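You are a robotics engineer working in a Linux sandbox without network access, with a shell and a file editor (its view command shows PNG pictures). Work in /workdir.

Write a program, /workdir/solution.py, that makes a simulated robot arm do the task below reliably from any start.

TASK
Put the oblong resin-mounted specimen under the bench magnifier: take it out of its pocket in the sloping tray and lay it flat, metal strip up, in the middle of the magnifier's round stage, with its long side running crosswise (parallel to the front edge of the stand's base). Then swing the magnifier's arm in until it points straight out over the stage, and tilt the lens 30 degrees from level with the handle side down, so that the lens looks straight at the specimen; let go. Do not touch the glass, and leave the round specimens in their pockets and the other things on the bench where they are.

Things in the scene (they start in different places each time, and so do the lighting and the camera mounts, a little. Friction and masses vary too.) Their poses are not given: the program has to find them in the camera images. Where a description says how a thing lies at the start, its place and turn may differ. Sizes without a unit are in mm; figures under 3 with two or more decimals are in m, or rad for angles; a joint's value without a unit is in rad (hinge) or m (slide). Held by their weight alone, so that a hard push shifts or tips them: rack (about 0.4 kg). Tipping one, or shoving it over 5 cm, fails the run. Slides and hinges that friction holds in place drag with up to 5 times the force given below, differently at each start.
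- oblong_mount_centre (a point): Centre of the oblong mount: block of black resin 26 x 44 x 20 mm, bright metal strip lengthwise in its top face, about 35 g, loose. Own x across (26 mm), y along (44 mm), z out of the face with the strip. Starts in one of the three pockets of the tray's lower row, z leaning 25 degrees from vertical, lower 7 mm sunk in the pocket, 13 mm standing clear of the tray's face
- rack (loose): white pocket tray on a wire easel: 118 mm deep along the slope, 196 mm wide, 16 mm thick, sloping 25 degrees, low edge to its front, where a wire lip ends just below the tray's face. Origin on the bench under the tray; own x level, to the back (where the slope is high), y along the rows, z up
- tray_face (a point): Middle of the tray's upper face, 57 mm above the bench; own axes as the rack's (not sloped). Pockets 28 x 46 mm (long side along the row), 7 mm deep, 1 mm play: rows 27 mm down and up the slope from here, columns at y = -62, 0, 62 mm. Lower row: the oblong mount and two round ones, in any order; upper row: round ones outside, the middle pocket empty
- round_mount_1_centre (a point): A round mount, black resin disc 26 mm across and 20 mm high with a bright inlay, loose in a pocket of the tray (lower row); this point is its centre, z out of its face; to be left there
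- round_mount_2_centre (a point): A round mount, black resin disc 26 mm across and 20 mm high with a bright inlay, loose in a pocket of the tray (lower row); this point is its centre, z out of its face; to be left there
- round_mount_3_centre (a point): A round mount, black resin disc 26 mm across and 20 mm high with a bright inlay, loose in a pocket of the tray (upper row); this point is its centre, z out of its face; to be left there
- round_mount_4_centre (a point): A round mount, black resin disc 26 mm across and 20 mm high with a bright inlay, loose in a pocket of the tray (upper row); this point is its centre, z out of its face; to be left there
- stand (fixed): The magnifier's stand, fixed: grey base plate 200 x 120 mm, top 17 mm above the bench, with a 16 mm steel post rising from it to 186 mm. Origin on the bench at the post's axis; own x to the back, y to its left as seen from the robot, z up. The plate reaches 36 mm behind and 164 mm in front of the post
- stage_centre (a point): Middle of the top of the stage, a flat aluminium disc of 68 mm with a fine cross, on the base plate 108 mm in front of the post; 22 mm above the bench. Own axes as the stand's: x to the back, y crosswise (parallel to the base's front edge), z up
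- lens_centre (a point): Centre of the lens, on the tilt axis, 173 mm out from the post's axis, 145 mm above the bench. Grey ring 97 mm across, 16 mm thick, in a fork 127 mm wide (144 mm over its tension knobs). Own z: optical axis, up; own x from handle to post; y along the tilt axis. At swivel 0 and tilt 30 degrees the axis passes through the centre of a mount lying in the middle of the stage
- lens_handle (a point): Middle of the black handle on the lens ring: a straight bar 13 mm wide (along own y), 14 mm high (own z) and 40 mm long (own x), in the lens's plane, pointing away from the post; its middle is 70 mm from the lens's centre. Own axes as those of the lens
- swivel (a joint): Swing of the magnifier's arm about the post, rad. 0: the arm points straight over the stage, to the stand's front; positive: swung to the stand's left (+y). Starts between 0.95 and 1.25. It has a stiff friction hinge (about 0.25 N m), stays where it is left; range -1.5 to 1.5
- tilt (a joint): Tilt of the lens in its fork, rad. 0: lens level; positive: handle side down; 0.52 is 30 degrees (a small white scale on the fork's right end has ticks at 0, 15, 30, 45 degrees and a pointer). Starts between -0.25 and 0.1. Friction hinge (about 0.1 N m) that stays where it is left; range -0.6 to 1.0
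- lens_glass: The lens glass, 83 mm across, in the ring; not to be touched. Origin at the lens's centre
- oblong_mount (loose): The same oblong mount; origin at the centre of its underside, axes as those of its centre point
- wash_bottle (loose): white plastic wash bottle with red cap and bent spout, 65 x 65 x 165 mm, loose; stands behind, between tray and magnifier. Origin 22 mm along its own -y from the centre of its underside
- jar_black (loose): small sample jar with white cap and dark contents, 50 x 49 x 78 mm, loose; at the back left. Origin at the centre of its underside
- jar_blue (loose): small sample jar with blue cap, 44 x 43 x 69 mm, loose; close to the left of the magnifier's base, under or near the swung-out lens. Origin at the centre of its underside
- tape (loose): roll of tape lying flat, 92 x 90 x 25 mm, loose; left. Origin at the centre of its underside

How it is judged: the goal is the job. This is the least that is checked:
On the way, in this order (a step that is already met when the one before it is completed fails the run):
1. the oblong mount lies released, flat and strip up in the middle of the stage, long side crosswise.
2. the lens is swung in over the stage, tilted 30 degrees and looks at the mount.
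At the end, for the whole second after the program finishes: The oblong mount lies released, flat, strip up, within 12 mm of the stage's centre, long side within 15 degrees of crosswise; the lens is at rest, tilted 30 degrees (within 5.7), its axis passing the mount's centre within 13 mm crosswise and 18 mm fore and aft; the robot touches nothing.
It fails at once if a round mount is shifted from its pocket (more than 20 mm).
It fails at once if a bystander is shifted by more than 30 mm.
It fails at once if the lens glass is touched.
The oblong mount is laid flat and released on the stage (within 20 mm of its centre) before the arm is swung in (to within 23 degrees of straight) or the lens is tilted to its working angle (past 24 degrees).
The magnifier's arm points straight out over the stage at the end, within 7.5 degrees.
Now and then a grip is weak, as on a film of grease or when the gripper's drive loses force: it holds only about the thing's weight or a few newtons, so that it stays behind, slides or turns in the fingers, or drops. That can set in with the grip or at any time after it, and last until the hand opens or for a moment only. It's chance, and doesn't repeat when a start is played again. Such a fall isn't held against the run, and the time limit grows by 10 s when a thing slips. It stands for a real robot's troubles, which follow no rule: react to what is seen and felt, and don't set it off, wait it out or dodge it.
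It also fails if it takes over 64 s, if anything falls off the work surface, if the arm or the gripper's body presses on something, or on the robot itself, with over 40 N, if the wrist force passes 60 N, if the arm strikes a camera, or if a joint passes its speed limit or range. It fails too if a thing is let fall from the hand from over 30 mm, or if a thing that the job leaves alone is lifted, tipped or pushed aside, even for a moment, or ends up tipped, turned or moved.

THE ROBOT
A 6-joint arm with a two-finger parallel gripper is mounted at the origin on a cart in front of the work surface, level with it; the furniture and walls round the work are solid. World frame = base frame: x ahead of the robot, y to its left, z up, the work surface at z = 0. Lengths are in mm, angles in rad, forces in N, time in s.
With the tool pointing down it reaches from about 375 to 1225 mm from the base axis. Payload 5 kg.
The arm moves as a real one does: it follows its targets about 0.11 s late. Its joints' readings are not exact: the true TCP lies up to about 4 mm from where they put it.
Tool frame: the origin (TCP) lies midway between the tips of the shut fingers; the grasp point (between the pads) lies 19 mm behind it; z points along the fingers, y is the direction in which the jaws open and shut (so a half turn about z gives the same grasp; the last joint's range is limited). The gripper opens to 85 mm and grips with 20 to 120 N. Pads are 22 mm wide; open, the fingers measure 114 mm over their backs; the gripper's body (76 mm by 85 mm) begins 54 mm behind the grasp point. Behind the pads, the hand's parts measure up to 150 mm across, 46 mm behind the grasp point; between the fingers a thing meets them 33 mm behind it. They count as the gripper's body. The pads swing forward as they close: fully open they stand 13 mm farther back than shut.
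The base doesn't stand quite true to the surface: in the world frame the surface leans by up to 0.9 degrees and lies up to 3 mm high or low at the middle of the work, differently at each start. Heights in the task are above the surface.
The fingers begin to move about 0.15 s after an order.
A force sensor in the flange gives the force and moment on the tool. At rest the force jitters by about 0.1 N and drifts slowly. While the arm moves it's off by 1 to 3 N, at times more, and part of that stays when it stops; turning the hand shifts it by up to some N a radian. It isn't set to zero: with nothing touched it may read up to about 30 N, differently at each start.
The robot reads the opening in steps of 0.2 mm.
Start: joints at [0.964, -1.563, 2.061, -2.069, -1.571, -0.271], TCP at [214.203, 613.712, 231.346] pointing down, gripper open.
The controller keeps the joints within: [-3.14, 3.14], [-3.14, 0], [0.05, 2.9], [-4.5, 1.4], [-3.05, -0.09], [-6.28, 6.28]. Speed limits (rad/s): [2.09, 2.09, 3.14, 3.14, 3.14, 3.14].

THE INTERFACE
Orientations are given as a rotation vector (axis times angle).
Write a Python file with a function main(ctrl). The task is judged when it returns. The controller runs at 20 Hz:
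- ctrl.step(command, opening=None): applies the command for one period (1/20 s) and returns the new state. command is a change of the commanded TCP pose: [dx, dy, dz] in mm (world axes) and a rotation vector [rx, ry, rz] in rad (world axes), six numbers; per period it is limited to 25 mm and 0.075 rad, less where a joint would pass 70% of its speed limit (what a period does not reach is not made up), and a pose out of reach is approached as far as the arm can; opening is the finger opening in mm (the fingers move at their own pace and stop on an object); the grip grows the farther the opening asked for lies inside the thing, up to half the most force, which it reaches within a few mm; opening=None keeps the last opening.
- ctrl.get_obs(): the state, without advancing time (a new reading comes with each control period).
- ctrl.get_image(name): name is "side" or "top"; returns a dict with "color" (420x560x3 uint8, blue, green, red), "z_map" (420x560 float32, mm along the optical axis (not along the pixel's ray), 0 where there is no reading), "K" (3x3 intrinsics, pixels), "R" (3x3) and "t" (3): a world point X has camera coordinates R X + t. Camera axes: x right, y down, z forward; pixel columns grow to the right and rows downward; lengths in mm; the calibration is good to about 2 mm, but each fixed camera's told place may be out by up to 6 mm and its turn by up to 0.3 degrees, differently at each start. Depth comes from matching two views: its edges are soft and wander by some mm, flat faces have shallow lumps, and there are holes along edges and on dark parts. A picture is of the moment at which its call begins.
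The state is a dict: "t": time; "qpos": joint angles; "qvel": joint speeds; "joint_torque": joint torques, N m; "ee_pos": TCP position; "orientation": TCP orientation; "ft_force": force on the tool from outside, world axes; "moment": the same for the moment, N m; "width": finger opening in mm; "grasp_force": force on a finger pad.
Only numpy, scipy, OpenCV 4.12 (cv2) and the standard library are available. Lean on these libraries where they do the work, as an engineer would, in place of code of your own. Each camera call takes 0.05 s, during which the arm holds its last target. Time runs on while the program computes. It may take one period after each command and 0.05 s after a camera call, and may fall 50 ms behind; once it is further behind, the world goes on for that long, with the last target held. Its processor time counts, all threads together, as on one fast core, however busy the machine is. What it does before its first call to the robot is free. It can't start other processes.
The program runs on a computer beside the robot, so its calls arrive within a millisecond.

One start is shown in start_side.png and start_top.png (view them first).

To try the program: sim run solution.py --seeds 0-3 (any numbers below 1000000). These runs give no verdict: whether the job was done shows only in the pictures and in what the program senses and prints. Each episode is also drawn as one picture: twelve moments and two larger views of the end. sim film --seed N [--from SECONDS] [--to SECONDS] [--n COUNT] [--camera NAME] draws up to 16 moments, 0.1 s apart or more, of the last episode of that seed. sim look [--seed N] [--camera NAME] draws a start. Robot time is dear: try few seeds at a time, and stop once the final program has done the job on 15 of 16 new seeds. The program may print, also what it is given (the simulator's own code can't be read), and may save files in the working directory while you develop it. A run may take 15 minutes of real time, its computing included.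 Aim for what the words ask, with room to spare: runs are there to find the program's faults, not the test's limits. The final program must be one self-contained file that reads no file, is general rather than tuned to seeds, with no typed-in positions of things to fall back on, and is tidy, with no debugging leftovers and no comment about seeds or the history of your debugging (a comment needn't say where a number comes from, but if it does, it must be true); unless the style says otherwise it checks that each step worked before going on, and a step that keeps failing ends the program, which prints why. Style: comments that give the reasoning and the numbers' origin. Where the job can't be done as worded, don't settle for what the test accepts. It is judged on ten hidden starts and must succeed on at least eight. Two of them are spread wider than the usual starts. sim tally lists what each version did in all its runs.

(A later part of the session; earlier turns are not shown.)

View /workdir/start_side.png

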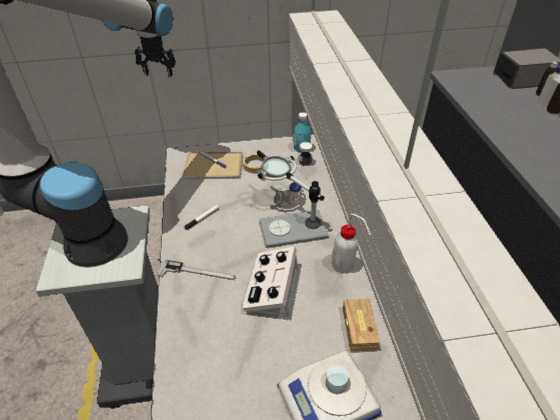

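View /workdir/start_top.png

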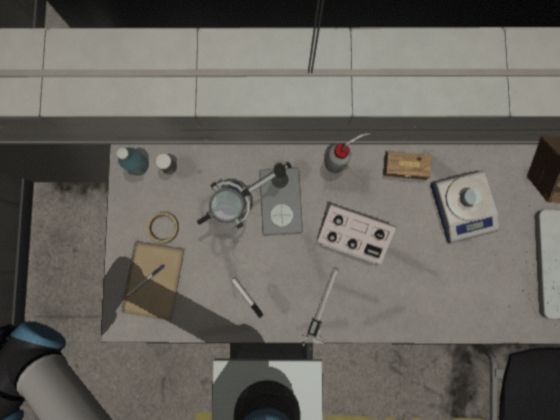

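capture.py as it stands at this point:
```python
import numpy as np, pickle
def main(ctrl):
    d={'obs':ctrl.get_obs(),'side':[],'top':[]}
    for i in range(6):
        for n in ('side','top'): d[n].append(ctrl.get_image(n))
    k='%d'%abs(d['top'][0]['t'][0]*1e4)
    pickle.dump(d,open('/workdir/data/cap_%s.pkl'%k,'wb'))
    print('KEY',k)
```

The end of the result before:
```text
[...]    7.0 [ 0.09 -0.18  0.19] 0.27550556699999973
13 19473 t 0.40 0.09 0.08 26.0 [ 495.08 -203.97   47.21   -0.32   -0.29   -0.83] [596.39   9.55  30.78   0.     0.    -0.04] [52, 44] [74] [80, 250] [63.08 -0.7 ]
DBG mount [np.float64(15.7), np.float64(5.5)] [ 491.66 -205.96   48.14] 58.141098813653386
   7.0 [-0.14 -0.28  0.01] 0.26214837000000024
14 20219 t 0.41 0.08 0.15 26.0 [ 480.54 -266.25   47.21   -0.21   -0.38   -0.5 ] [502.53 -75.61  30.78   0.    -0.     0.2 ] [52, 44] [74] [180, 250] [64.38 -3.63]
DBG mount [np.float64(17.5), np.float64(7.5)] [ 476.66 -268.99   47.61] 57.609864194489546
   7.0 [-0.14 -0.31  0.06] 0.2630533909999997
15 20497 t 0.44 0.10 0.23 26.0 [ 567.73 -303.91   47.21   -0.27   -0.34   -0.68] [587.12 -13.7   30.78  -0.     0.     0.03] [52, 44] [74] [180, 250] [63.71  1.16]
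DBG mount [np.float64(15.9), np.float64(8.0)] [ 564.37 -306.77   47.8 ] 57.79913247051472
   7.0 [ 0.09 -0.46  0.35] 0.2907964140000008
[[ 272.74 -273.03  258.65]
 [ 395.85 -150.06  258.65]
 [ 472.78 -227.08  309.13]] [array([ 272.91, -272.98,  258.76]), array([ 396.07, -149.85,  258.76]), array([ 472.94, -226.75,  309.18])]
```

```bash
cd /workdir; cat > rec_tail.py <<'E'


import pickle
_main = main
class Rec:
    def __init__(s,c): s.c=c; s.log=[]; s.ims=[]
    def get_obs(s): return s.c.get_obs()
    def step(s,cmd,op=None):
        o=s.c.step(cmd,op); s.log.append((cmd,op,o)); return o
    def get_image(s,n):
        im=s.c.get_image(n); s.ims.append((len(s.log),n,im)); return im
def main(ctrl):
    r=Rec(ctrl)
    try: _main(r)
    finally:
        k='%d'%abs(r.ims[0][2]['t'][0]*1e4)
        pickle.dump({'log':r.log,'ims':r.ims},open('/workdir/data/cap_%s.pkl'%k,'wb')); print('KEY',k)
E
cat > run.sh <<'E'
#!/bin/bash
# run.sh seeds [extra tail] [prefix]
cat solution.py $2 rec_tail.py > dev.py; sim run dev.py --seeds $1 > o.txt; grep -v KEY o.txt
awk -v p=${3:-r} '/^seed/{s=$2;sub(":","",s)} /KEY/{system("mv data/cap_"$2".pkl data/"p s".pkl")}' o.txt
E
chmod +x run.sh; ./run.sh 0-1
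```

```text
seed 0: ran (31.06 s, 0.81 s of it while the program computed)
  peaks (forces smoothed over 0.04 s; joint_speed as a share of its limit): {'wrist_N': 22.08, 'joint_speed': 0.52}
  printed:
    DBG mount [np.float64(7.8)] [558.31765273  56.15102693  30.90588292] 40.90588292042862
    17.3 s: mount 2.3 mm from the stage's centre, 2 deg from crosswise, strip 1 deg from up
    29.3 s: swivel -0.0 deg, tilt 32.6 deg
    Done.
seed 1: stopped at 27.14 s: the force at the wrist passed 60 N (27.14 s, 0.74 s of it while the program computed)
  peaks (forces smoothed over 0.04 s; joint_speed as a share of its limit): {'wrist_N': 62.1, 'joint_speed': 0.51}
  printed:
    DBG mount [np.float64(7.3)] [504.19764353  27.55902232  28.01402328] 38.01402328441763
    18.5 s: mount 2.1 mm from the stage's centre, 2 deg from crosswise, strip 0 deg from up
seed 0 drawn, picture: /workdir/pics/film_28_0.png
seed 1 drawn, picture: /workdir/pics/film_28_1.png
2 run
```

View /workdir/pics/film_28_0.png

```bash
cd /workdir; sim film --seed 1 --from 22 --to 27.1 --n 12 --camera side; cat > lg.py <<'E'
import pickle,sys,numpy as np
np.set_printoptions(suppress=True,linewidth=200,precision=1)
d=pickle.load(open(f'data/{sys.argv[1]}.pkl','rb'));a,b,k=map(float,sys.argv[2:5]);f0=None
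for i,(c,op,o) in enumerate(d['log']):
    if a<=o['t']<=b:
        if f0 is None:f0=o['ft_force'];m0=o['moment']
        if i%k==0:print('%.2f'%o['t'],o['ee_pos'],'F',o['ft_force']-f0,'M',(o['moment']-m0)*10,'w %.1f g %.1f'%(o['width'],o['grasp_force']))
E
python3 lg.py r0 6.5 15 3; python3 lg.py r0 19 28 3; ls data
```

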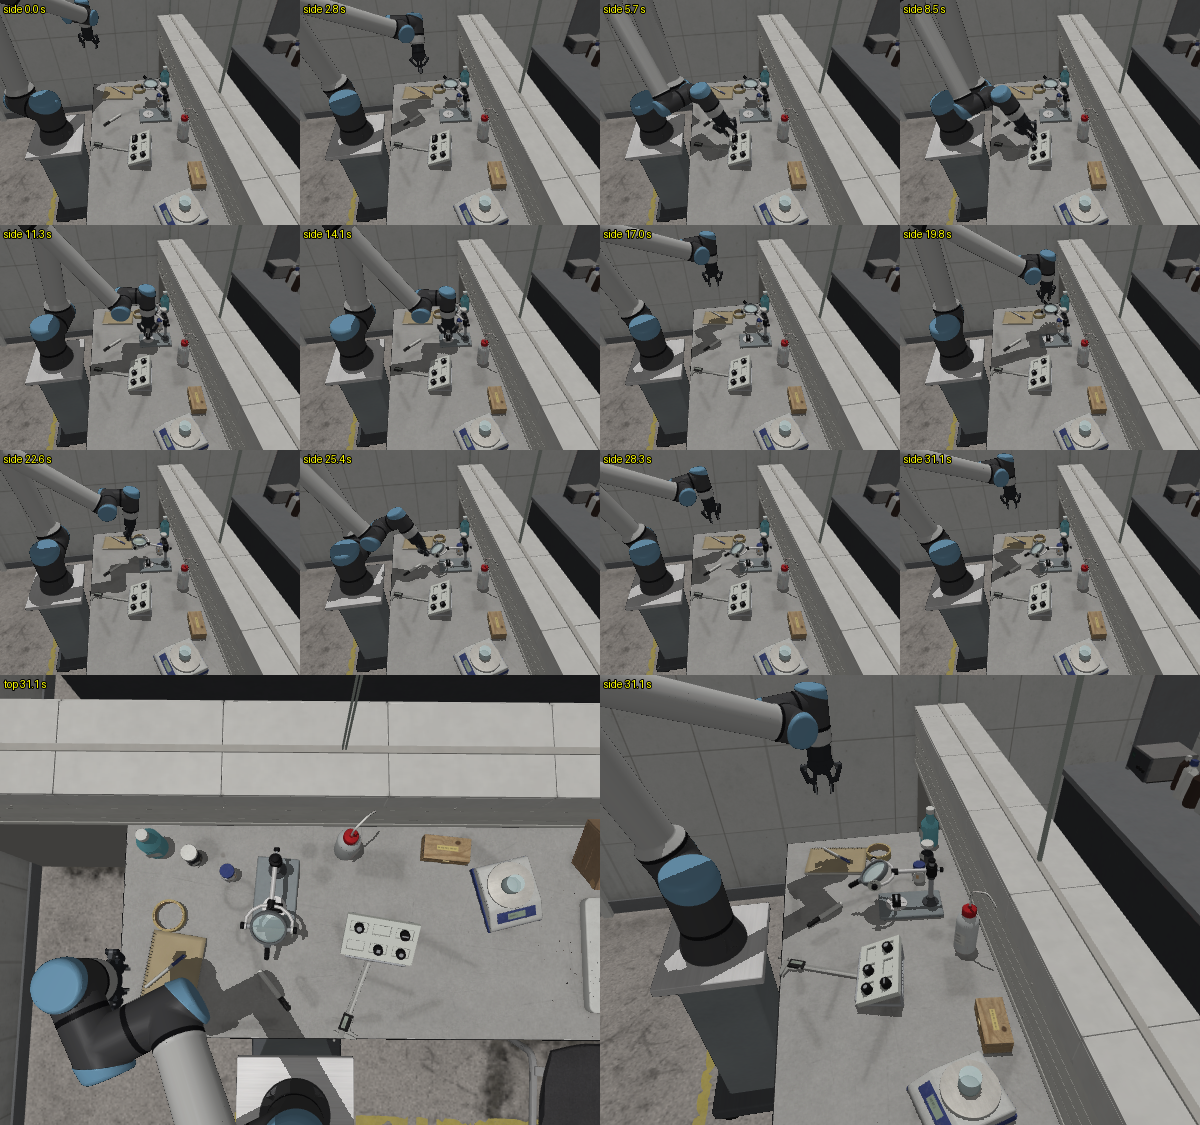

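```text
picture: /workdir/pics/part_0_1.png
6.57 [ 447.4 -162.2   61. ] F [-0.  -0.1 -0.2] M [-0.  0.  0.] w 40.0 g 0.0
6.72 [ 448.3 -162.3   59. ] F [0.5 0.4 0.1] M [ 0.2 -0.   0.1] w 40.0 g 0.0
6.87 [ 449.2 -162.5   57.1] F [ 0.   0.8 -0. ] M [0.2 0.1 0. ] w 40.0 g 0.0
7.02 [ 450.1 -162.6   55.1] F [ 0.1  0.2 -0.2] M [-0.   0.1  0. ] w 40.0 g 0.0
7.17 [ 451.  -162.7   53.1] F [0.4 0.8 0.7] M [ 0.1  0.  -0. ] w 40.0 g 0.0
7.32 [ 451.9 -162.9   51.1] F [ 0.7  0.1 -0.2] M [-0. -0.  0.] w 40.0 g 0.0
7.47 [ 452.7 -163.    49.4] F [ 0.7 -0.2 -0.5] M [-0.2 -0.1 -0.1] w 40.0 g 0.0
7.62 [ 452.8 -163.    49.1] F [ 0.9  0.5 -0.1] M [ 0.1 -0.2  0. ] w 26.6 g 0.0
7.77 [ 453.  -163.1   49.3] F [-0.4  1.5  5.2] M [ 2.3 -2.8  1.2] w 24.2 g 60.2
7.92 [ 452.8 -163.1   49.3] F [ 0.9  0.9 -0.7] M [0.2 0.4 0. ] w 25.8 g 11.8
8.07 [ 451.6 -162.8   51.6] F [ 0.7  0.6 -0.9] M [-0.1  0.2 -0.1] w 25.8 g 10.2
8.22 [ 449.1 -162.4   57.1] F [ 0.1  0.4 -0.5] M [0.1 0.4 0. ] w 25.8 g 10.1
8.37 [ 446.6 -162.1   62.7] F [ 0.5 -0.6 -0.8] M [-0.1  0.2 -0.1] w 25.8 g 10.1
8.52 [ 445.1 -161.8   65.1] F [ 0.6  0.3 -0.9] M [-0.1  0.  -0.1] w 25.8 g 10.1
8.67 [ 437.9 -160.6   63.7] F [ 0.6 -0.3 -1.5] M [-0.1 -1.1 -0.3] w 25.8 g 10.1
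8.82 [ 421.6 -158.    60.7] F [ 0.5  0.8 -1.3] M [-0.5 -4.3 -0.9] w 25.8 g 10.2
8.97 [ 402.4 -154.8   57.6] F [ 0.2 -1.2  0.8] M [-1.4 -8.2 -1.5] w 25.8 g 10.2
9.12 [ 388.5 -152.4   55.6] F [ 0.2 -0.3  0.2] M [ -1.9 -10.8  -2.1] w 25.8 g 10.2
9.27 [ 385.1 -148.6   55.1] F [ 0.6 -1.4  0.2] M [ -4.1 -11.1  -2.1] w 25.8 g 10.2
9.42 [ 388.1 -128.7   55.1] F [ 0.1 -0.9  0.3] M [ -2.8 -11.6  -2.1] w 25.8 g 10.2
9.57 [ 391.8 -104.7   55.2] F [ 0.6  1.2 -0. ] M [  0.1 -11.9  -2.1] w 25.8 g 10.2
9.72 [393.8 -96.1  55.3] F [-0.6 -0.5 -0.7] M [ -2.2 -11.1  -2.1] w 25.8 g 10.2
9.87 [399.4 -90.5  55.1] F [-0.9 -0.5 -0.5] M [ -2.7 -10.9  -2.1] w 25.8 g 10.2
10.02 [411.  -79.7  54.6] F [-1.2  0.5 -1.2] M [ -2.5 -11.   -2. ] w 25.8 g 10.2
10.17 [427.9 -64.   54. ] F [-0.8  0.8 -1. ] M [ -2.4 -11.3  -2.2] w 25.8 g 10.2
10.32 [448.7 -44.6  53.1] F [-0.5 -1.  -0.3] M [ -2.3 -11.3  -2. ] w 25.8 g 10.2
10.47 [471.6 -23.1  52.2] F [ 0.7  0.7 -0.3] M [ -2.  -11.6  -2.1] w 25.8 g 10.2
10.62 [495.   -1.2  51.2] F [ 0.1 -0.7 -0.3] M [ -1.8 -11.6  -2.1] w 25.8 g 10.2
10.77 [516.8  19.3  50.2] F [-0.8 -0.3  0.2] M [ -1.6 -12.   -2.1] w 25.8 g 10.2
10.92 [535.3  36.7  49.4] F [ 0.8 -0.1 -0.7] M [ -1.5 -12.1  -2.1] w 25.8 g 10.2
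11.07 [548.9  49.6  48.8] F [ 0.3  0.4 -0.9] M [ -1.4 -12.   -2.1] w 25.8 g 10.2
11.22 [556.7  57.   48.5] F [-0.7  0.8 -1.4] M [ -1.4 -12.2  -2.1] w 25.8 g 10.2
11.37 [558.7  58.9  48.4] F [-0.9  0.  -0.4] M [ -1.8 -11.6  -2.1] w 25.8 g 10.2
11.52 [558.8  59.   48.3] F [-0.7  0.1 -0.5] M [ -2.  -11.5  -2.1] w 25.8 g 10.2
11.67 [558.8  59.   47.6] F [-0.6 -0.1 -0.1] M [ -1.9 -11.5  -2.1] w 25.8 g 10.2
11.82 [558.8  59.   46.9] F [-0.1 -0.  -0.4] M [ -1.9 -11.7  -2.1] w 25.8 g 10.2
11.97 [558.8  59.   46.1] F [ 0.2  0.3 -0.4] M [ -1.9 -11.7  -2.2] w 25.8 g 10.2
12.12 [558.8  59.   45.4] F [ 0.3  0.1 -0.2] M [ -1.9 -11.8  -2.1] w 25.8 g 10.2
12.27 [558.8  59.   44.6] F [-0.4  0.2 -0.3] M [ -1.8 -11.6  -2.1] w 25.8 g 10.2
12.42 [558.8  59.   43.9] F [-0.8  0.5 -0.2] M [ -1.8 -11.4  -2.1] w 25.8 g 10.2
12.57 [558.8  59.   43.1] F [ 0.1  0.8 -0.1] M [ -1.9 -11.8  -2.2] w 25.8 g 10.2
12.72 [558.8  59.1  42.4] F [-0.1  0.5 -0.2] M [ -1.8 -11.6  -2.1] w 25.8 g 10.2
12.87 [558.8  59.1  41.6] F [0.1 0.3 0.2] M [ -1.8 -11.7  -2.2] w 25.8 g 10.2
13.02 [558.8  59.1  40.9] F [ 0.6 -0.1  0.1] M [ -2.  -11.8  -2.2] w 25.8 g 10.2
13.17 [558.8  59.1  40.1] F [0.  0.4 0.4] M [ -1.9 -11.7  -2.1] w 25.8 g 10.2
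13.32 [558.8  59.1  39.4] F [-0.1 -0.4  0.1] M [ -2.  -11.5  -2. ] w 25.8 g 10.2
13.47 [558.8  59.1  38.6] F [-0.8  0.4  0.1] M [ -1.9 -11.4  -2.1] w 25.8 g 10.2
13.62 [558.8  59.1  37.9] F [-0.4  0.3  0. ] M [ -1.9 -11.6  -2. ] w 25.8 g 10.2
13.77 [558.8  59.1  37.1] F [-0.   0.1  0.1] M [ -1.9 -11.8  -2.1] w 25.8 g 10.2
13.92 [558.8  59.1  36.4] F [-0.5  0.3  0.2] M [ -1.9 -11.5  -2.1] w 25.8 g 10.2
14.07 [558.8  59.1  35.6] F [-0.4  0.7  0.3] M [ -1.8 -11.4  -2.2] w 25.8 g 10.2
14.22 [558.8  59.1  34.9] F [-0.7  0.4  1.6] M [ -1.7 -10.7  -2.1] w 25.8 g 10.2
14.37 [558.8  59.1  34.2] F [-0.8  0.4  1.5] M [ -1.7 -10.7  -2.1] w 25.8 g 10.2
14.52 [558.8  59.1  33.4] F [-0.6  0.2  1.6] M [ -1.9 -10.7  -2.1] w 25.8 g 10.2
14.67 [558.8  59.1  32.7] F [-0.4  0.1  1.3] M [ -1.8 -10.9  -2.2] w 25.8 g 10.2
14.82 [558.8  59.1  31.9] F [-0.5  0.2  1.3] M [ -1.8 -10.9  -2.1] w 25.8 g 10.2
14.97 [558.8  59.1  31.5] F [-0.3  0.1  1.3] M [ -1.9 -11.2  -2.1] w 25.8 g 10.2
19.03 [576.2 267.1 217.2] F [0. 0. 0.] M [0. 0. 0.] w 40.0 g 0.0
19.18 [577.3 266.5 217. ] F [-0.8  0.5  0.4] M [0.7 1.1 0.1] w 40.0 g 0.0
19.33 [577.4 266.9 214.8] F [-1.3 -0.1  0.1] M [0.6 1.2 0.1] w 40.0 g 0.0
19.48 [577.  268.  205.8] F [-0.9  0.1  0.8] M [0.6 1.1 0.1] w 40.0 g 0.0
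19.63 [576.2 269.8 191.1] F [-0.9  1.1  0.7] M [0.8 1.1 0.2] w 40.0 g 0.0
19.78 [575.3 271.9 174.3] F [-0.3  0.1  0.1] M [0.5 1.  0.2] w 40.0 g 0.0
19.93 [574.5 273.8 159.5] F [-0.8  0.3 -0.1] M [0.8 1.  0.1] w 40.0 g 0.0
20.08 [573.9 274.9 150.2] F [-0.5  0.9 -0.8] M [0.9 0.9 0.1] w 40.0 g 0.0
20.23 [573.9 275.2 147.7] F [-0.5  0.1  0.1] M [0.6 1.1 0.1] w 40.0 g 0.0
20.38 [573.9 275.3 147.7] F [-0.4  0.1  0.3] M [0.6 1.  0.2] w 40.0 g 0.0
20.53 [573.9 275.3 147.7] F [-0.2  0.2  0.1] M [0.5 1.  0.1] w 26.6 g 0.0
20.68 [574.1 275.3 147.8] F [-0.6 -0.2  2.1] M [0.9 2.3 2.1] w 11.5 g 63.0
20.83 [574.1 275.3 147.8] F [-0.5 -0.1  2.3] M [1.  1.7 2. ] w 11.5 g 63.0
20.98 [573.8 275.1 147.9] F [2.  0.5 0.2] M [ 2.4 -5.7  0.8] w 11.5 g 62.7
21.13 [571.2 274.  147.8] F [ 2.7  0.5 -0.2] M [ 0.  -7.   0.7] w 11.5 g 62.7
21.28 [565.5 271.5 147.8] F [ 2.8  1.3 -0.7] M [-0.6 -7.9  0.8] w 11.5 g 62.6
21.43 [556.9 267.4 147.8] F [ 3.  -0.1 -1.7] M [-2.1 -9.7  1. ] w 11.5 g 62.6
21.58 [545.8 261.4 147.7] F [ 3.1 -1.  -3.1] M [ -4.4 -11.8   1.4] w 11.5 g 62.4
21.73 [532.9 253.5 147.6] F [ 5.  -1.8 -4.2] M [ -7.2 -15.5   1.7] w 11.5 g 62.2
21.88 [518.6 243.4 147.6] F [ 6.3 -4.2 -5.4] M [-11.  -20.6   2.1] w 11.5 g 62.1
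22.03 [503.8 231.2 147.5] F [ 7.1 -5.  -7.1] M [-14.5 -26.8   2.4] w 11.5 g 61.9
22.18 [489.1 216.9 147.4] F [  9.9  -6.6 -10.5] M [-16.6 -33.6   2.8] w 11.5 g 61.7
22.33 [475.3 200.8 147.3] F [12.4 -6.4 -9.6] M [-16.2 -38.9   3.1] w 11.5 g 61.7
22.48 [462.8 183.5 147.2] F [ 11.7  -7.6 -10.4] M [-15.1 -43.8   3.2] w 11.5 g 61.6
22.63 [452.  165.4 147.1] F [ 13.3  -7.9 -10.8] M [-12.9 -48.6   3.4] w 11.5 g 61.6
22.78 [443.3 147.3 147. ] F [ 15.7  -7.  -11.6] M [-10.2 -53.5   3.6] w 11.5 g 61.7
22.93 [436.4 129.9 146.8] F [15.5 -3.9 -9.6] M [ -5.9 -54.6   3.7] w 11.5 g 61.9
23.08 [431.5 113.9 146.6] F [16.  -4.6 -8.1] M [ -2.1 -55.    3.9] w 11.5 g 62.1
23.23 [428.1  99.9 146.5] F [16.2 -3.3 -7.1] M [  1.6 -53.9   4.2] w 11.5 g 62.3
23.38 [425.9  88.5 146.3] F [15.6 -3.3 -5.7] M [  4.5 -51.7   4.4] w 11.5 g 62.5
23.53 [424.7  80.  146.3] F [15.6 -2.  -5. ] M [  6.6 -49.8   4.6] w 11.5 g 62.7
23.68 [424.2  74.8 146.2] F [12.1 -2.1 -1.9] M [  8.3 -44.1   4.7] w 11.5 g 62.9
23.83 [424.   72.9 146.1] F [11.4 -1.9  0.1] M [  9.7 -36.4   4.9] w 11.5 g 63.2
23.98 [424.1  72.7 145.3] F [ 8.5 -1.7  2.5] M [ 10.9 -27.9   5. ] w 11.5 g 63.6
24.13 [424.2  72.7 143.2] F [ 7.1 -1.5  3.6] M [ 11.3 -23.2   5.4] w 11.5 g 63.6
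24.28 [424.5  72.7 139.8] F [ 6.6 -1.7  5. ] M [ 11.1 -20.4   6.1] w 11.5 g 63.7
24.43 [425.3  72.6 135.4] F [ 4.7 -2.3  6.3] M [ 11.4 -17.5   6.8] w 11.5 g 63.8
24.58 [426.5  72.5 130.3] F [ 4.2 -1.6  7.9] M [ 11.8 -15.2   7.6] w 11.5 g 64.0
24.73 [428.2  72.4 124.9] F [ 2.  -1.9  8. ] M [ 11.7 -13.1   8.6] w 11.5 g 64.1
24.88 [430.4  72.1 119.5] F [ 2.1 -1.1  9.1] M [ 11.6 -12.1   9.6] w 11.5 g 64.3
25.03 [432.9  71.9 114.4] F [ 2.4 -1.6  8.7] M [ 11.3 -12.2  10.4] w 11.5 g 64.3
25.18 [435.4  71.6 110.1] F [ 1.7 -2.   9.6] M [ 11.  -13.2  11.2] w 11.5 g 64.4
25.33 [437.8  71.4 106.8] F [ 1.8 -1.7 10.6] M [ 10.6 -14.7  11.9] w 11.5 g 64.4
25.48 [439.5  71.2 104.4] F [ 2.7 -1.6 11.5] M [ 10.  -15.9  12.2] w 11.5 g 64.4
25.63 [440.6  71.1 103.2] F [ 3.5 -2.  11.5] M [  9.7 -18.3  12.5] w 11.5 g 64.3
25.78 [440.9  71.  102.9] F [ 3.2 -1.6 11.5] M [  9.8 -16.3  12.4] w 11.5 g 64.3
25.93 [440.9  71.  103. ] F [ 2.9 -2.  11.3] M [  9.6 -15.   12.2] w 11.5 g 64.3
26.08 [439.6  71.2 101.7] F [-2.6 -4.8 -2.9] M [ 5.4 18.7  2.7] w 24.9 g 0.0
26.23 [439.4  71.3 101.4] F [-2.1 -5.3 -3.2] M [ 5.2 18.3  2.6] w 40.0 g 0.0
26.38 [439.4  71.3 101.4] F [-2.4 -5.2 -3.3] M [ 5.2 18.4  2.5] w 40.0 g 0.0
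26.53 [437.7  71.4 104.1] F [-1.1 -4.6 -5.4] M [ 5.3 18.4  2.6] w 40.0 g 0.0
26.68 [427.3  72.3 122.5] F [-2.3 -4.2 -3.9] M [ 5.3 18.4  2.6] w 40.0 g 0.0
26.83 [413.1  73.7 148.3] F [-4.2 -4.9 -3.4] M [ 5.4 18.2  2.6] w 40.0 g 0.0
26.98 [405.8  74.7 161.2] F [-3.1 -5.5 -3. ] M [ 5.  18.4  2.5] w 40.0 g 0.0
27.13 [404.3  78.5 163.3] F [-2.1 -5.6 -3.6] M [ 4.6 18.4  2.3] w 40.0 g 0.0
27.28 [403.   88.8 166.4] F [-1.2 -5.2 -4.6] M [ 4.8 17.6  2.4] w 40.0 g 0.0
27.43 [401.1 105.6 171.5] F [-2.5 -5.2 -3. ] M [ 4.8 16.9  2.2] w 40.0 g 0.0
27.58 [398.5 128.  178.3] F [-2.3 -3.3 -3.3] M [ 5.  15.8  2.2] w 40.0 g 0.0
27.73 [395.4 155.1 186.6] F [-2.3 -3.5 -3.5] M [ 5.  14.2  2.1] w 40.0 g 0.0
27.88 [391.9 185.6 195.9] F [-2.3 -2.8 -2.9] M [ 5.2 12.7  1.9] w 40.0 g 0.0
e0.pkl
g1.pkl
g2.pkl
g3.pkl
g4.pkl
g5.pkl
g6.pkl
r0.pkl
r1.pkl
s0.pkl
s1.pkl
s10.pkl
s11.pkl
s12.pkl
s13.pkl
s14.pkl
s15.pkl
s2.pkl
s3.pkl
s4.pkl
s5.pkl
s6.pkl
s7.pkl
s8.pkl
s9.pkl
```

View /workdir/pics/part_0_1.png

```bash
cd /workdir; python3 lg.py r1 6.5 10 3;python3 lg.py r1 21 28 2; python3 -c "
import pickle,numpy as np;d=pickle.load(open('data/r1.pkl','rb'))
for c,op,o in d['log'][-30::3]:print(o['t'],o['qpos'].round(2))"
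```

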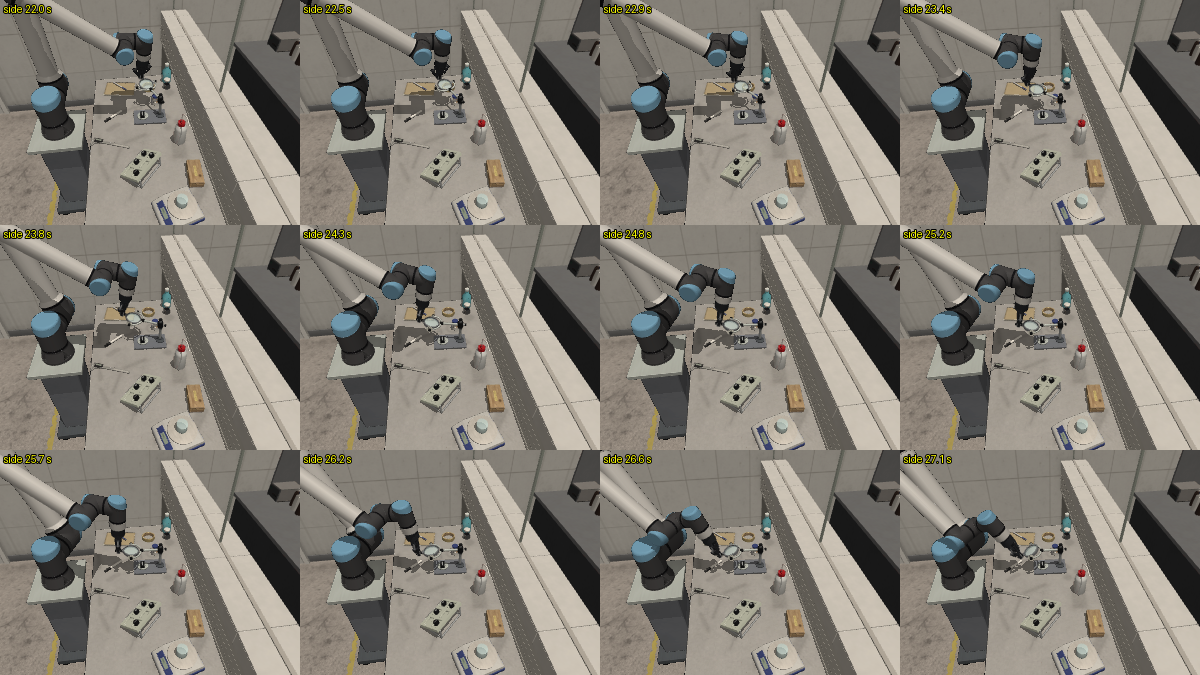

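```text
6.62 [ 400.8 -375.1   64.7] F [ 0.1  0.5 -0.3] M [-0.   0.1 -0.1] w 40.0 g 0.0
6.77 [ 401.4 -375.7   63. ] F [-0.1  0.3  0.8] M [ 0. -0.  0.] w 40.0 g 0.0
6.92 [ 402.1 -376.3   61.2] F [-0.3  0.9  0.1] M [-0.   0.1 -0. ] w 40.0 g 0.0
7.07 [ 402.7 -376.9   59.2] F [0.3 0.  0.4] M [ 0.   0.  -0.1] w 40.0 g 0.0
7.22 [ 403.4 -377.5   57.2] F [-0.2  0.6  0.4] M [ 0.  0. -0.] w 40.0 g 0.0
7.37 [ 404.  -378.1   55.2] F [-0.5  0.1  1. ] M [ 0.1 -0.1 -0.1] w 40.0 g 0.0
7.52 [ 404.7 -378.7   53.2] F [-0.7  0.6  0.8] M [0.1 0.  0. ] w 40.0 g 0.0
7.67 [ 405.3 -379.3   51.2] F [ 0.1 -0.   0.3] M [-0.  0. -0.] w 40.0 g 0.0
7.82 [ 405.9 -379.9   49.5] F [-0.   0.4  1. ] M [ 0.1 -0.  -0.1] w 40.0 g 0.0
7.97 [ 406.  -379.9   49.2] F [0.4 0.2 0.6] M [ 0.1 -0.  -0.1] w 26.6 g 0.0
8.12 [ 406.1 -380.1   49.4] F [-0.3  1.2  4.5] M [-0.4 -2.5  0.5] w 24.2 g 61.3
8.27 [ 406.  -380.1   49.4] F [ 0.6 -0.2  0.1] M [-1.2 -1.6 -0.1] w 24.2 g 61.0
8.42 [ 405.1 -379.2   51.8] F [ 0.7 -0.  -0.1] M [-1.3 -1.4 -0.1] w 24.2 g 61.0
8.57 [ 403.3 -377.4   57.2] F [-0.1  0.3 -0.8] M [ 0.3  0.5 -0.1] w 24.2 g 60.9
8.72 [ 401.5 -375.7   62.8] F [-0.3  0.4 -0.7] M [0.3 0.4 0. ] w 24.2 g 60.9
8.87 [ 400.4 -374.6   65.2] F [-0.4  0.2 -0.1] M [ 0.2  0.1 -0. ] w 24.2 g 60.9
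9.02 [ 395.  -369.7   63.9] F [ 0.1 -1.  -1.2] M [-0.5 -0.4 -0.2] w 24.2 g 60.9
9.17 [ 382.8 -358.7   61. ] F [ 0.5 -0.1 -0.7] M [-2.2 -2.2 -0.1] w 24.2 g 60.9
9.32 [ 368.4 -345.6   58.1] F [ 1.2 -0.4 -0.9] M [-4.2 -4.3 -0. ] w 24.2 g 60.9
9.47 [ 357.9 -336.1   56.3] F [ 1.3 -0.5 -1.7] M [-5.9 -5.8 -0.2] w 24.2 g 60.9
9.62 [ 355.2 -332.8   55.8] F [ 1.  -0.7 -0.8] M [-6.7 -6.2 -0.1] w 24.2 g 60.9
9.77 [ 356.6 -328.6   55.5] F [ 0.5 -1.3 -0.6] M [-6.8 -6.2 -0. ] w 24.2 g 60.9
9.92 [ 360.3 -320.2   55.3] F [ 0.6 -1.1 -1.5] M [-6.9 -6.2  0. ] w 24.2 g 60.9
21.09 [532.1 243.2 159.5] F [ 0.7 -0.1 -0.5] M [-0.  -0.1 -0.1] w 40.0 g 0.0
21.19 [531.5 244.3 154.1] F [ 0.9  0.6 -1. ] M [-0.1 -0.1 -0.2] w 40.0 g 0.0
21.29 [531.3 244.8 152. ] F [ 0.5  1.  -0.3] M [-0.  -0.1 -0.1] w 40.0 g 0.0
21.39 [531.4 244.9 151.7] F [0.2 0.6 0.2] M [-0.  -0.1 -0.1] w 40.0 g 0.0
21.49 [531.4 244.9 151.7] F [0.2 0.7 0.1] M [-0.1 -0.  -0.1] w 40.0 g 0.0
21.59 [531.4 244.9 151.7] F [0.5 0.7 0.2] M [ 0.  -0.1 -0.1] w 34.2 g 0.0
21.69 [531.4 244.9 151.7] F [0.3 0.9 0.2] M [ 0.  -0.1 -0.1] w 19.3 g 0.0
21.79 [531.5 244.9 151.8] F [0.3 0.4 2.1] M [0.1 1.7 1.3] w 11.5 g 63.4
21.89 [531.5 244.9 151.8] F [0.5 0.2 2. ] M [0.3 1.  1.2] w 11.5 g 63.4
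21.99 [531.5 244.9 151.8] F [0.7 0.3 2.2] M [0.4 0.6 1.2] w 11.5 g 63.3
22.09 [531.3 244.7 151.8] F [2.9 0.9 0.6] M [ 0.5 -5.2 -0.4] w 11.5 g 63.1
22.19 [529.9 244.1 151.8] F [ 2.8  0.3 -0.3] M [-1.2 -5.8 -0.3] w 11.5 g 63.1
22.29 [527.2 243.  151.9] F [ 3.3  0.2 -0. ] M [-1.5 -6.2 -0.4] w 11.5 g 63.1
22.39 [523.3 241.3 151.9] F [ 3.4  0.4 -0.3] M [-1.8 -6.6 -0.4] w 11.5 g 63.1
22.49 [518.1 238.9 152. ] F [ 3.2 -0.5  0.4] M [-2.2 -7.2 -0.3] w 11.5 g 63.1
22.59 [511.8 235.8 152.1] F [ 4.1  0.8 -0. ] M [-2.9 -7.7 -0.3] w 11.5 g 63.1
22.69 [504.5 231.9 152.2] F [ 4.7 -1.  -0.5] M [-3.6 -8.5 -0.4] w 11.5 g 63.0
22.79 [496.3 227.1 152.3] F [ 3.7  0.1 -1.5] M [-4.2 -9.4 -0.3] w 11.5 g 63.0
22.89 [487.4 221.5 152.4] F [ 5.1  0.3 -1.8] M [ -4.8 -10.4  -0.2] w 11.5 g 63.0
22.99 [478.  214.9 152.5] F [ 5.3  0.2 -1.5] M [ -5.2 -11.3  -0.3] w 11.5 g 62.9
23.09 [468.3 207.4 152.6] F [ 4.5  1.2 -4. ] M [ -5.7 -12.4  -0.3] w 11.5 g 62.9
23.19 [458.4 199.  152.7] F [ 6.3  0.2 -3.1] M [ -5.9 -13.6  -0.4] w 11.5 g 62.8
23.29 [448.6 189.6 152.8] F [ 5.6  0.2 -2.2] M [ -6.1 -14.8  -0.2] w 11.5 g 62.8
23.39 [439.1 179.4 152.9] F [ 5.2  0.6 -3.1] M [ -6.  -16.   -0.3] w 11.5 g 62.8
23.49 [430.  168.5 153.1] F [ 6.2 -0.6 -4.2] M [ -5.8 -17.   -0.4] w 11.5 g 62.9
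23.59 [421.5 157.  153.2] F [ 6.1  0.8 -1.7] M [ -5.4 -18.1  -0.4] w 11.5 g 63.0
23.69 [413.7 145.  153.3] F [ 7.   1.5 -2.4] M [ -4.5 -18.5  -0.3] w 11.5 g 63.0
23.79 [406.6 132.8 153.4] F [ 6.9  1.  -1.1] M [ -3.5 -18.6  -0.5] w 11.5 g 63.1
23.89 [400.4 120.5 153.5] F [ 6.9  2.5 -1.1] M [ -2.5 -18.3  -0.6] w 11.5 g 63.2
23.99 [395.1 108.3 153.6] F [ 7.1  4.7 -0.4] M [ -1.4 -17.8  -0.6] w 11.5 g 63.2
24.09 [390.6  96.4 153.6] F [5.4 3.9 0.3] M [ -0.3 -17.1  -0.6] w 11.5 g 63.3
24.19 [387.   85.1 153.7] F [6.  3.5 1.8] M [  0.5 -16.2  -0.8] w 11.5 g 63.4
24.29 [384.1  74.4 153.7] F [6.4 4.2 2.2] M [  1.4 -15.3  -0.7] w 11.5 g 63.5
24.39 [381.9  64.6 153.7] F [4.8 3.8 1.6] M [  2.  -14.7  -0.7] w 11.5 g 63.6
24.49 [380.3  55.8 153.8] F [6.6 5.2 2.3] M [  2.4 -15.4  -0.9] w 11.5 g 63.6
24.59 [379.1  48.1 153.8] F [5.  4.6 2.4] M [  2.7 -15.4  -0.7] w 11.5 g 63.7
24.69 [378.3  41.7 153.8] F [5.3 5.7 2.3] M [  2.9 -15.6  -0.8] w 11.5 g 63.7
24.79 [377.8  36.6 153.8] F [5.6 5.2 2.3] M [  3.1 -15.8  -0.7] w 11.5 g 63.7
24.89 [377.5  32.9 153.7] F [5.7 5.2 2.5] M [  3.2 -16.1  -0.8] w 11.5 g 63.7
24.99 [377.4  30.6 153.7] F [5.8 5.3 2.3] M [  3.3 -16.2  -0.8] w 11.5 g 63.7
25.09 [377.3  29.7 153.7] F [5.6 5.4 3. ] M [  3.5 -15.2  -0.8] w 11.5 g 63.7
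25.19 [377.3  29.6 153.4] F [5.  5.5 3.4] M [  4.1 -13.8  -0.8] w 11.5 g 63.7
25.29 [377.2  29.6 152.4] F [4.7 5.7 3.9] M [  4.1 -12.6  -0.7] w 11.5 g 63.7
25.39 [377.1  29.6 150.9] F [2.4 5.3 4. ] M [ 4.4 -9.3 -0.5] w 11.5 g 63.7
25.49 [377.   29.6 148.9] F [2.8 4.9 3.6] M [ 3.7 -7.7 -0.4] w 11.5 g 63.7
25.59 [377.   29.6 146.3] F [1.8 5.1 4.6] M [ 3.  -5.6 -0.3] w 11.5 g 63.7
25.69 [377.1  29.6 143.3] F [1.8 5.  4.7] M [ 2.2 -3.4 -0.2] w 11.5 g 63.7
25.79 [377.4  29.5 139.9] F [-0.4  4.1  4.6] M [ 1.3 -0.8 -0.1] w 11.5 g 63.7
25.89 [377.8  29.5 136.2] F [-1.   4.2  5.1] M [ 0.1  1.8 -0.1] w 11.5 g 63.7
25.99 [378.5  29.5 132.3] F [-2.4  2.8  6.1] M [-1.1  4.3 -0.3] w 11.5 g 63.8
26.09 [379.4  29.4 128.3] F [-1.7  2.9  5.8] M [-1.8  6.6 -0.7] w 11.5 g 63.8
26.19 [380.6  29.4 124.3] F [-3.4  3.1  5.8] M [-1.8  8.5 -1.1] w 11.5 g 63.8
26.29 [382.   29.3 120.5] F [-3.9  2.8  5.7] M [-1.7 10.1 -1.4] w 11.5 g 63.8
26.39 [383.5  29.2 116.8] F [-5.4  2.7  5.5] M [-1.7 11.3 -1.8] w 11.5 g 63.8
26.49 [385.1  29.1 113.4] F [-5.5  3.3  5. ] M [-1.6 12.2 -2.2] w 11.5 g 63.8
26.59 [386.7  29.  110.4] F [-6.2  4.   4.9] M [-1.4 13.1 -2.5] w 11.5 g 63.8
26.69 [388.2  29.  107.8] F [-6.4  2.9  6.1] M [-1.3 13.5 -2.9] w 11.5 g 63.8
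26.79 [389.6  28.9 105.6] F [-6.   3.1  5.4] M [-1.2 13.9 -3.1] w 11.5 g 63.8
26.89 [390.8  28.8 103.9] F [-6.   3.4  5. ] M [-1.2 14.1 -3.4] w 11.5 g 63.7
26.99 [391.8  28.9 102.9] F [-9.9  3.4  2.7] M [-1.2 27.1 -3.9] w 11.5 g 63.7
27.09 [392.9  28.7 102.9] F [-59.    8.7 -20.8] M [ 14.4 177.4   1.7] w 11.5 g 64.1
25.6417 [-0.37 -1.95  2.51 -2.02 -1.61 -3.45]
25.7917 [-0.39 -1.99  2.55 -2.09 -1.59 -3.47]
25.9417 [-0.41 -2.03  2.6  -2.17 -1.56 -3.49]
26.0917 [-0.43 -2.07  2.65 -2.25 -1.53 -3.51]
26.2417 [-0.46 -2.1   2.7  -2.35 -1.5  -3.54]
26.3917 [-0.49 -2.13  2.75 -2.44 -1.46 -3.56]
26.5417 [-0.52 -2.15  2.8  -2.53 -1.42 -3.58]
26.6917 [-0.56 -2.17  2.84 -2.61 -1.38 -3.6 ]
26.8417 [-0.58 -2.17  2.87 -2.67 -1.35 -3.62]
26.9917 [-0.6  -2.17  2.89 -2.72 -1.32 -3.63]
```

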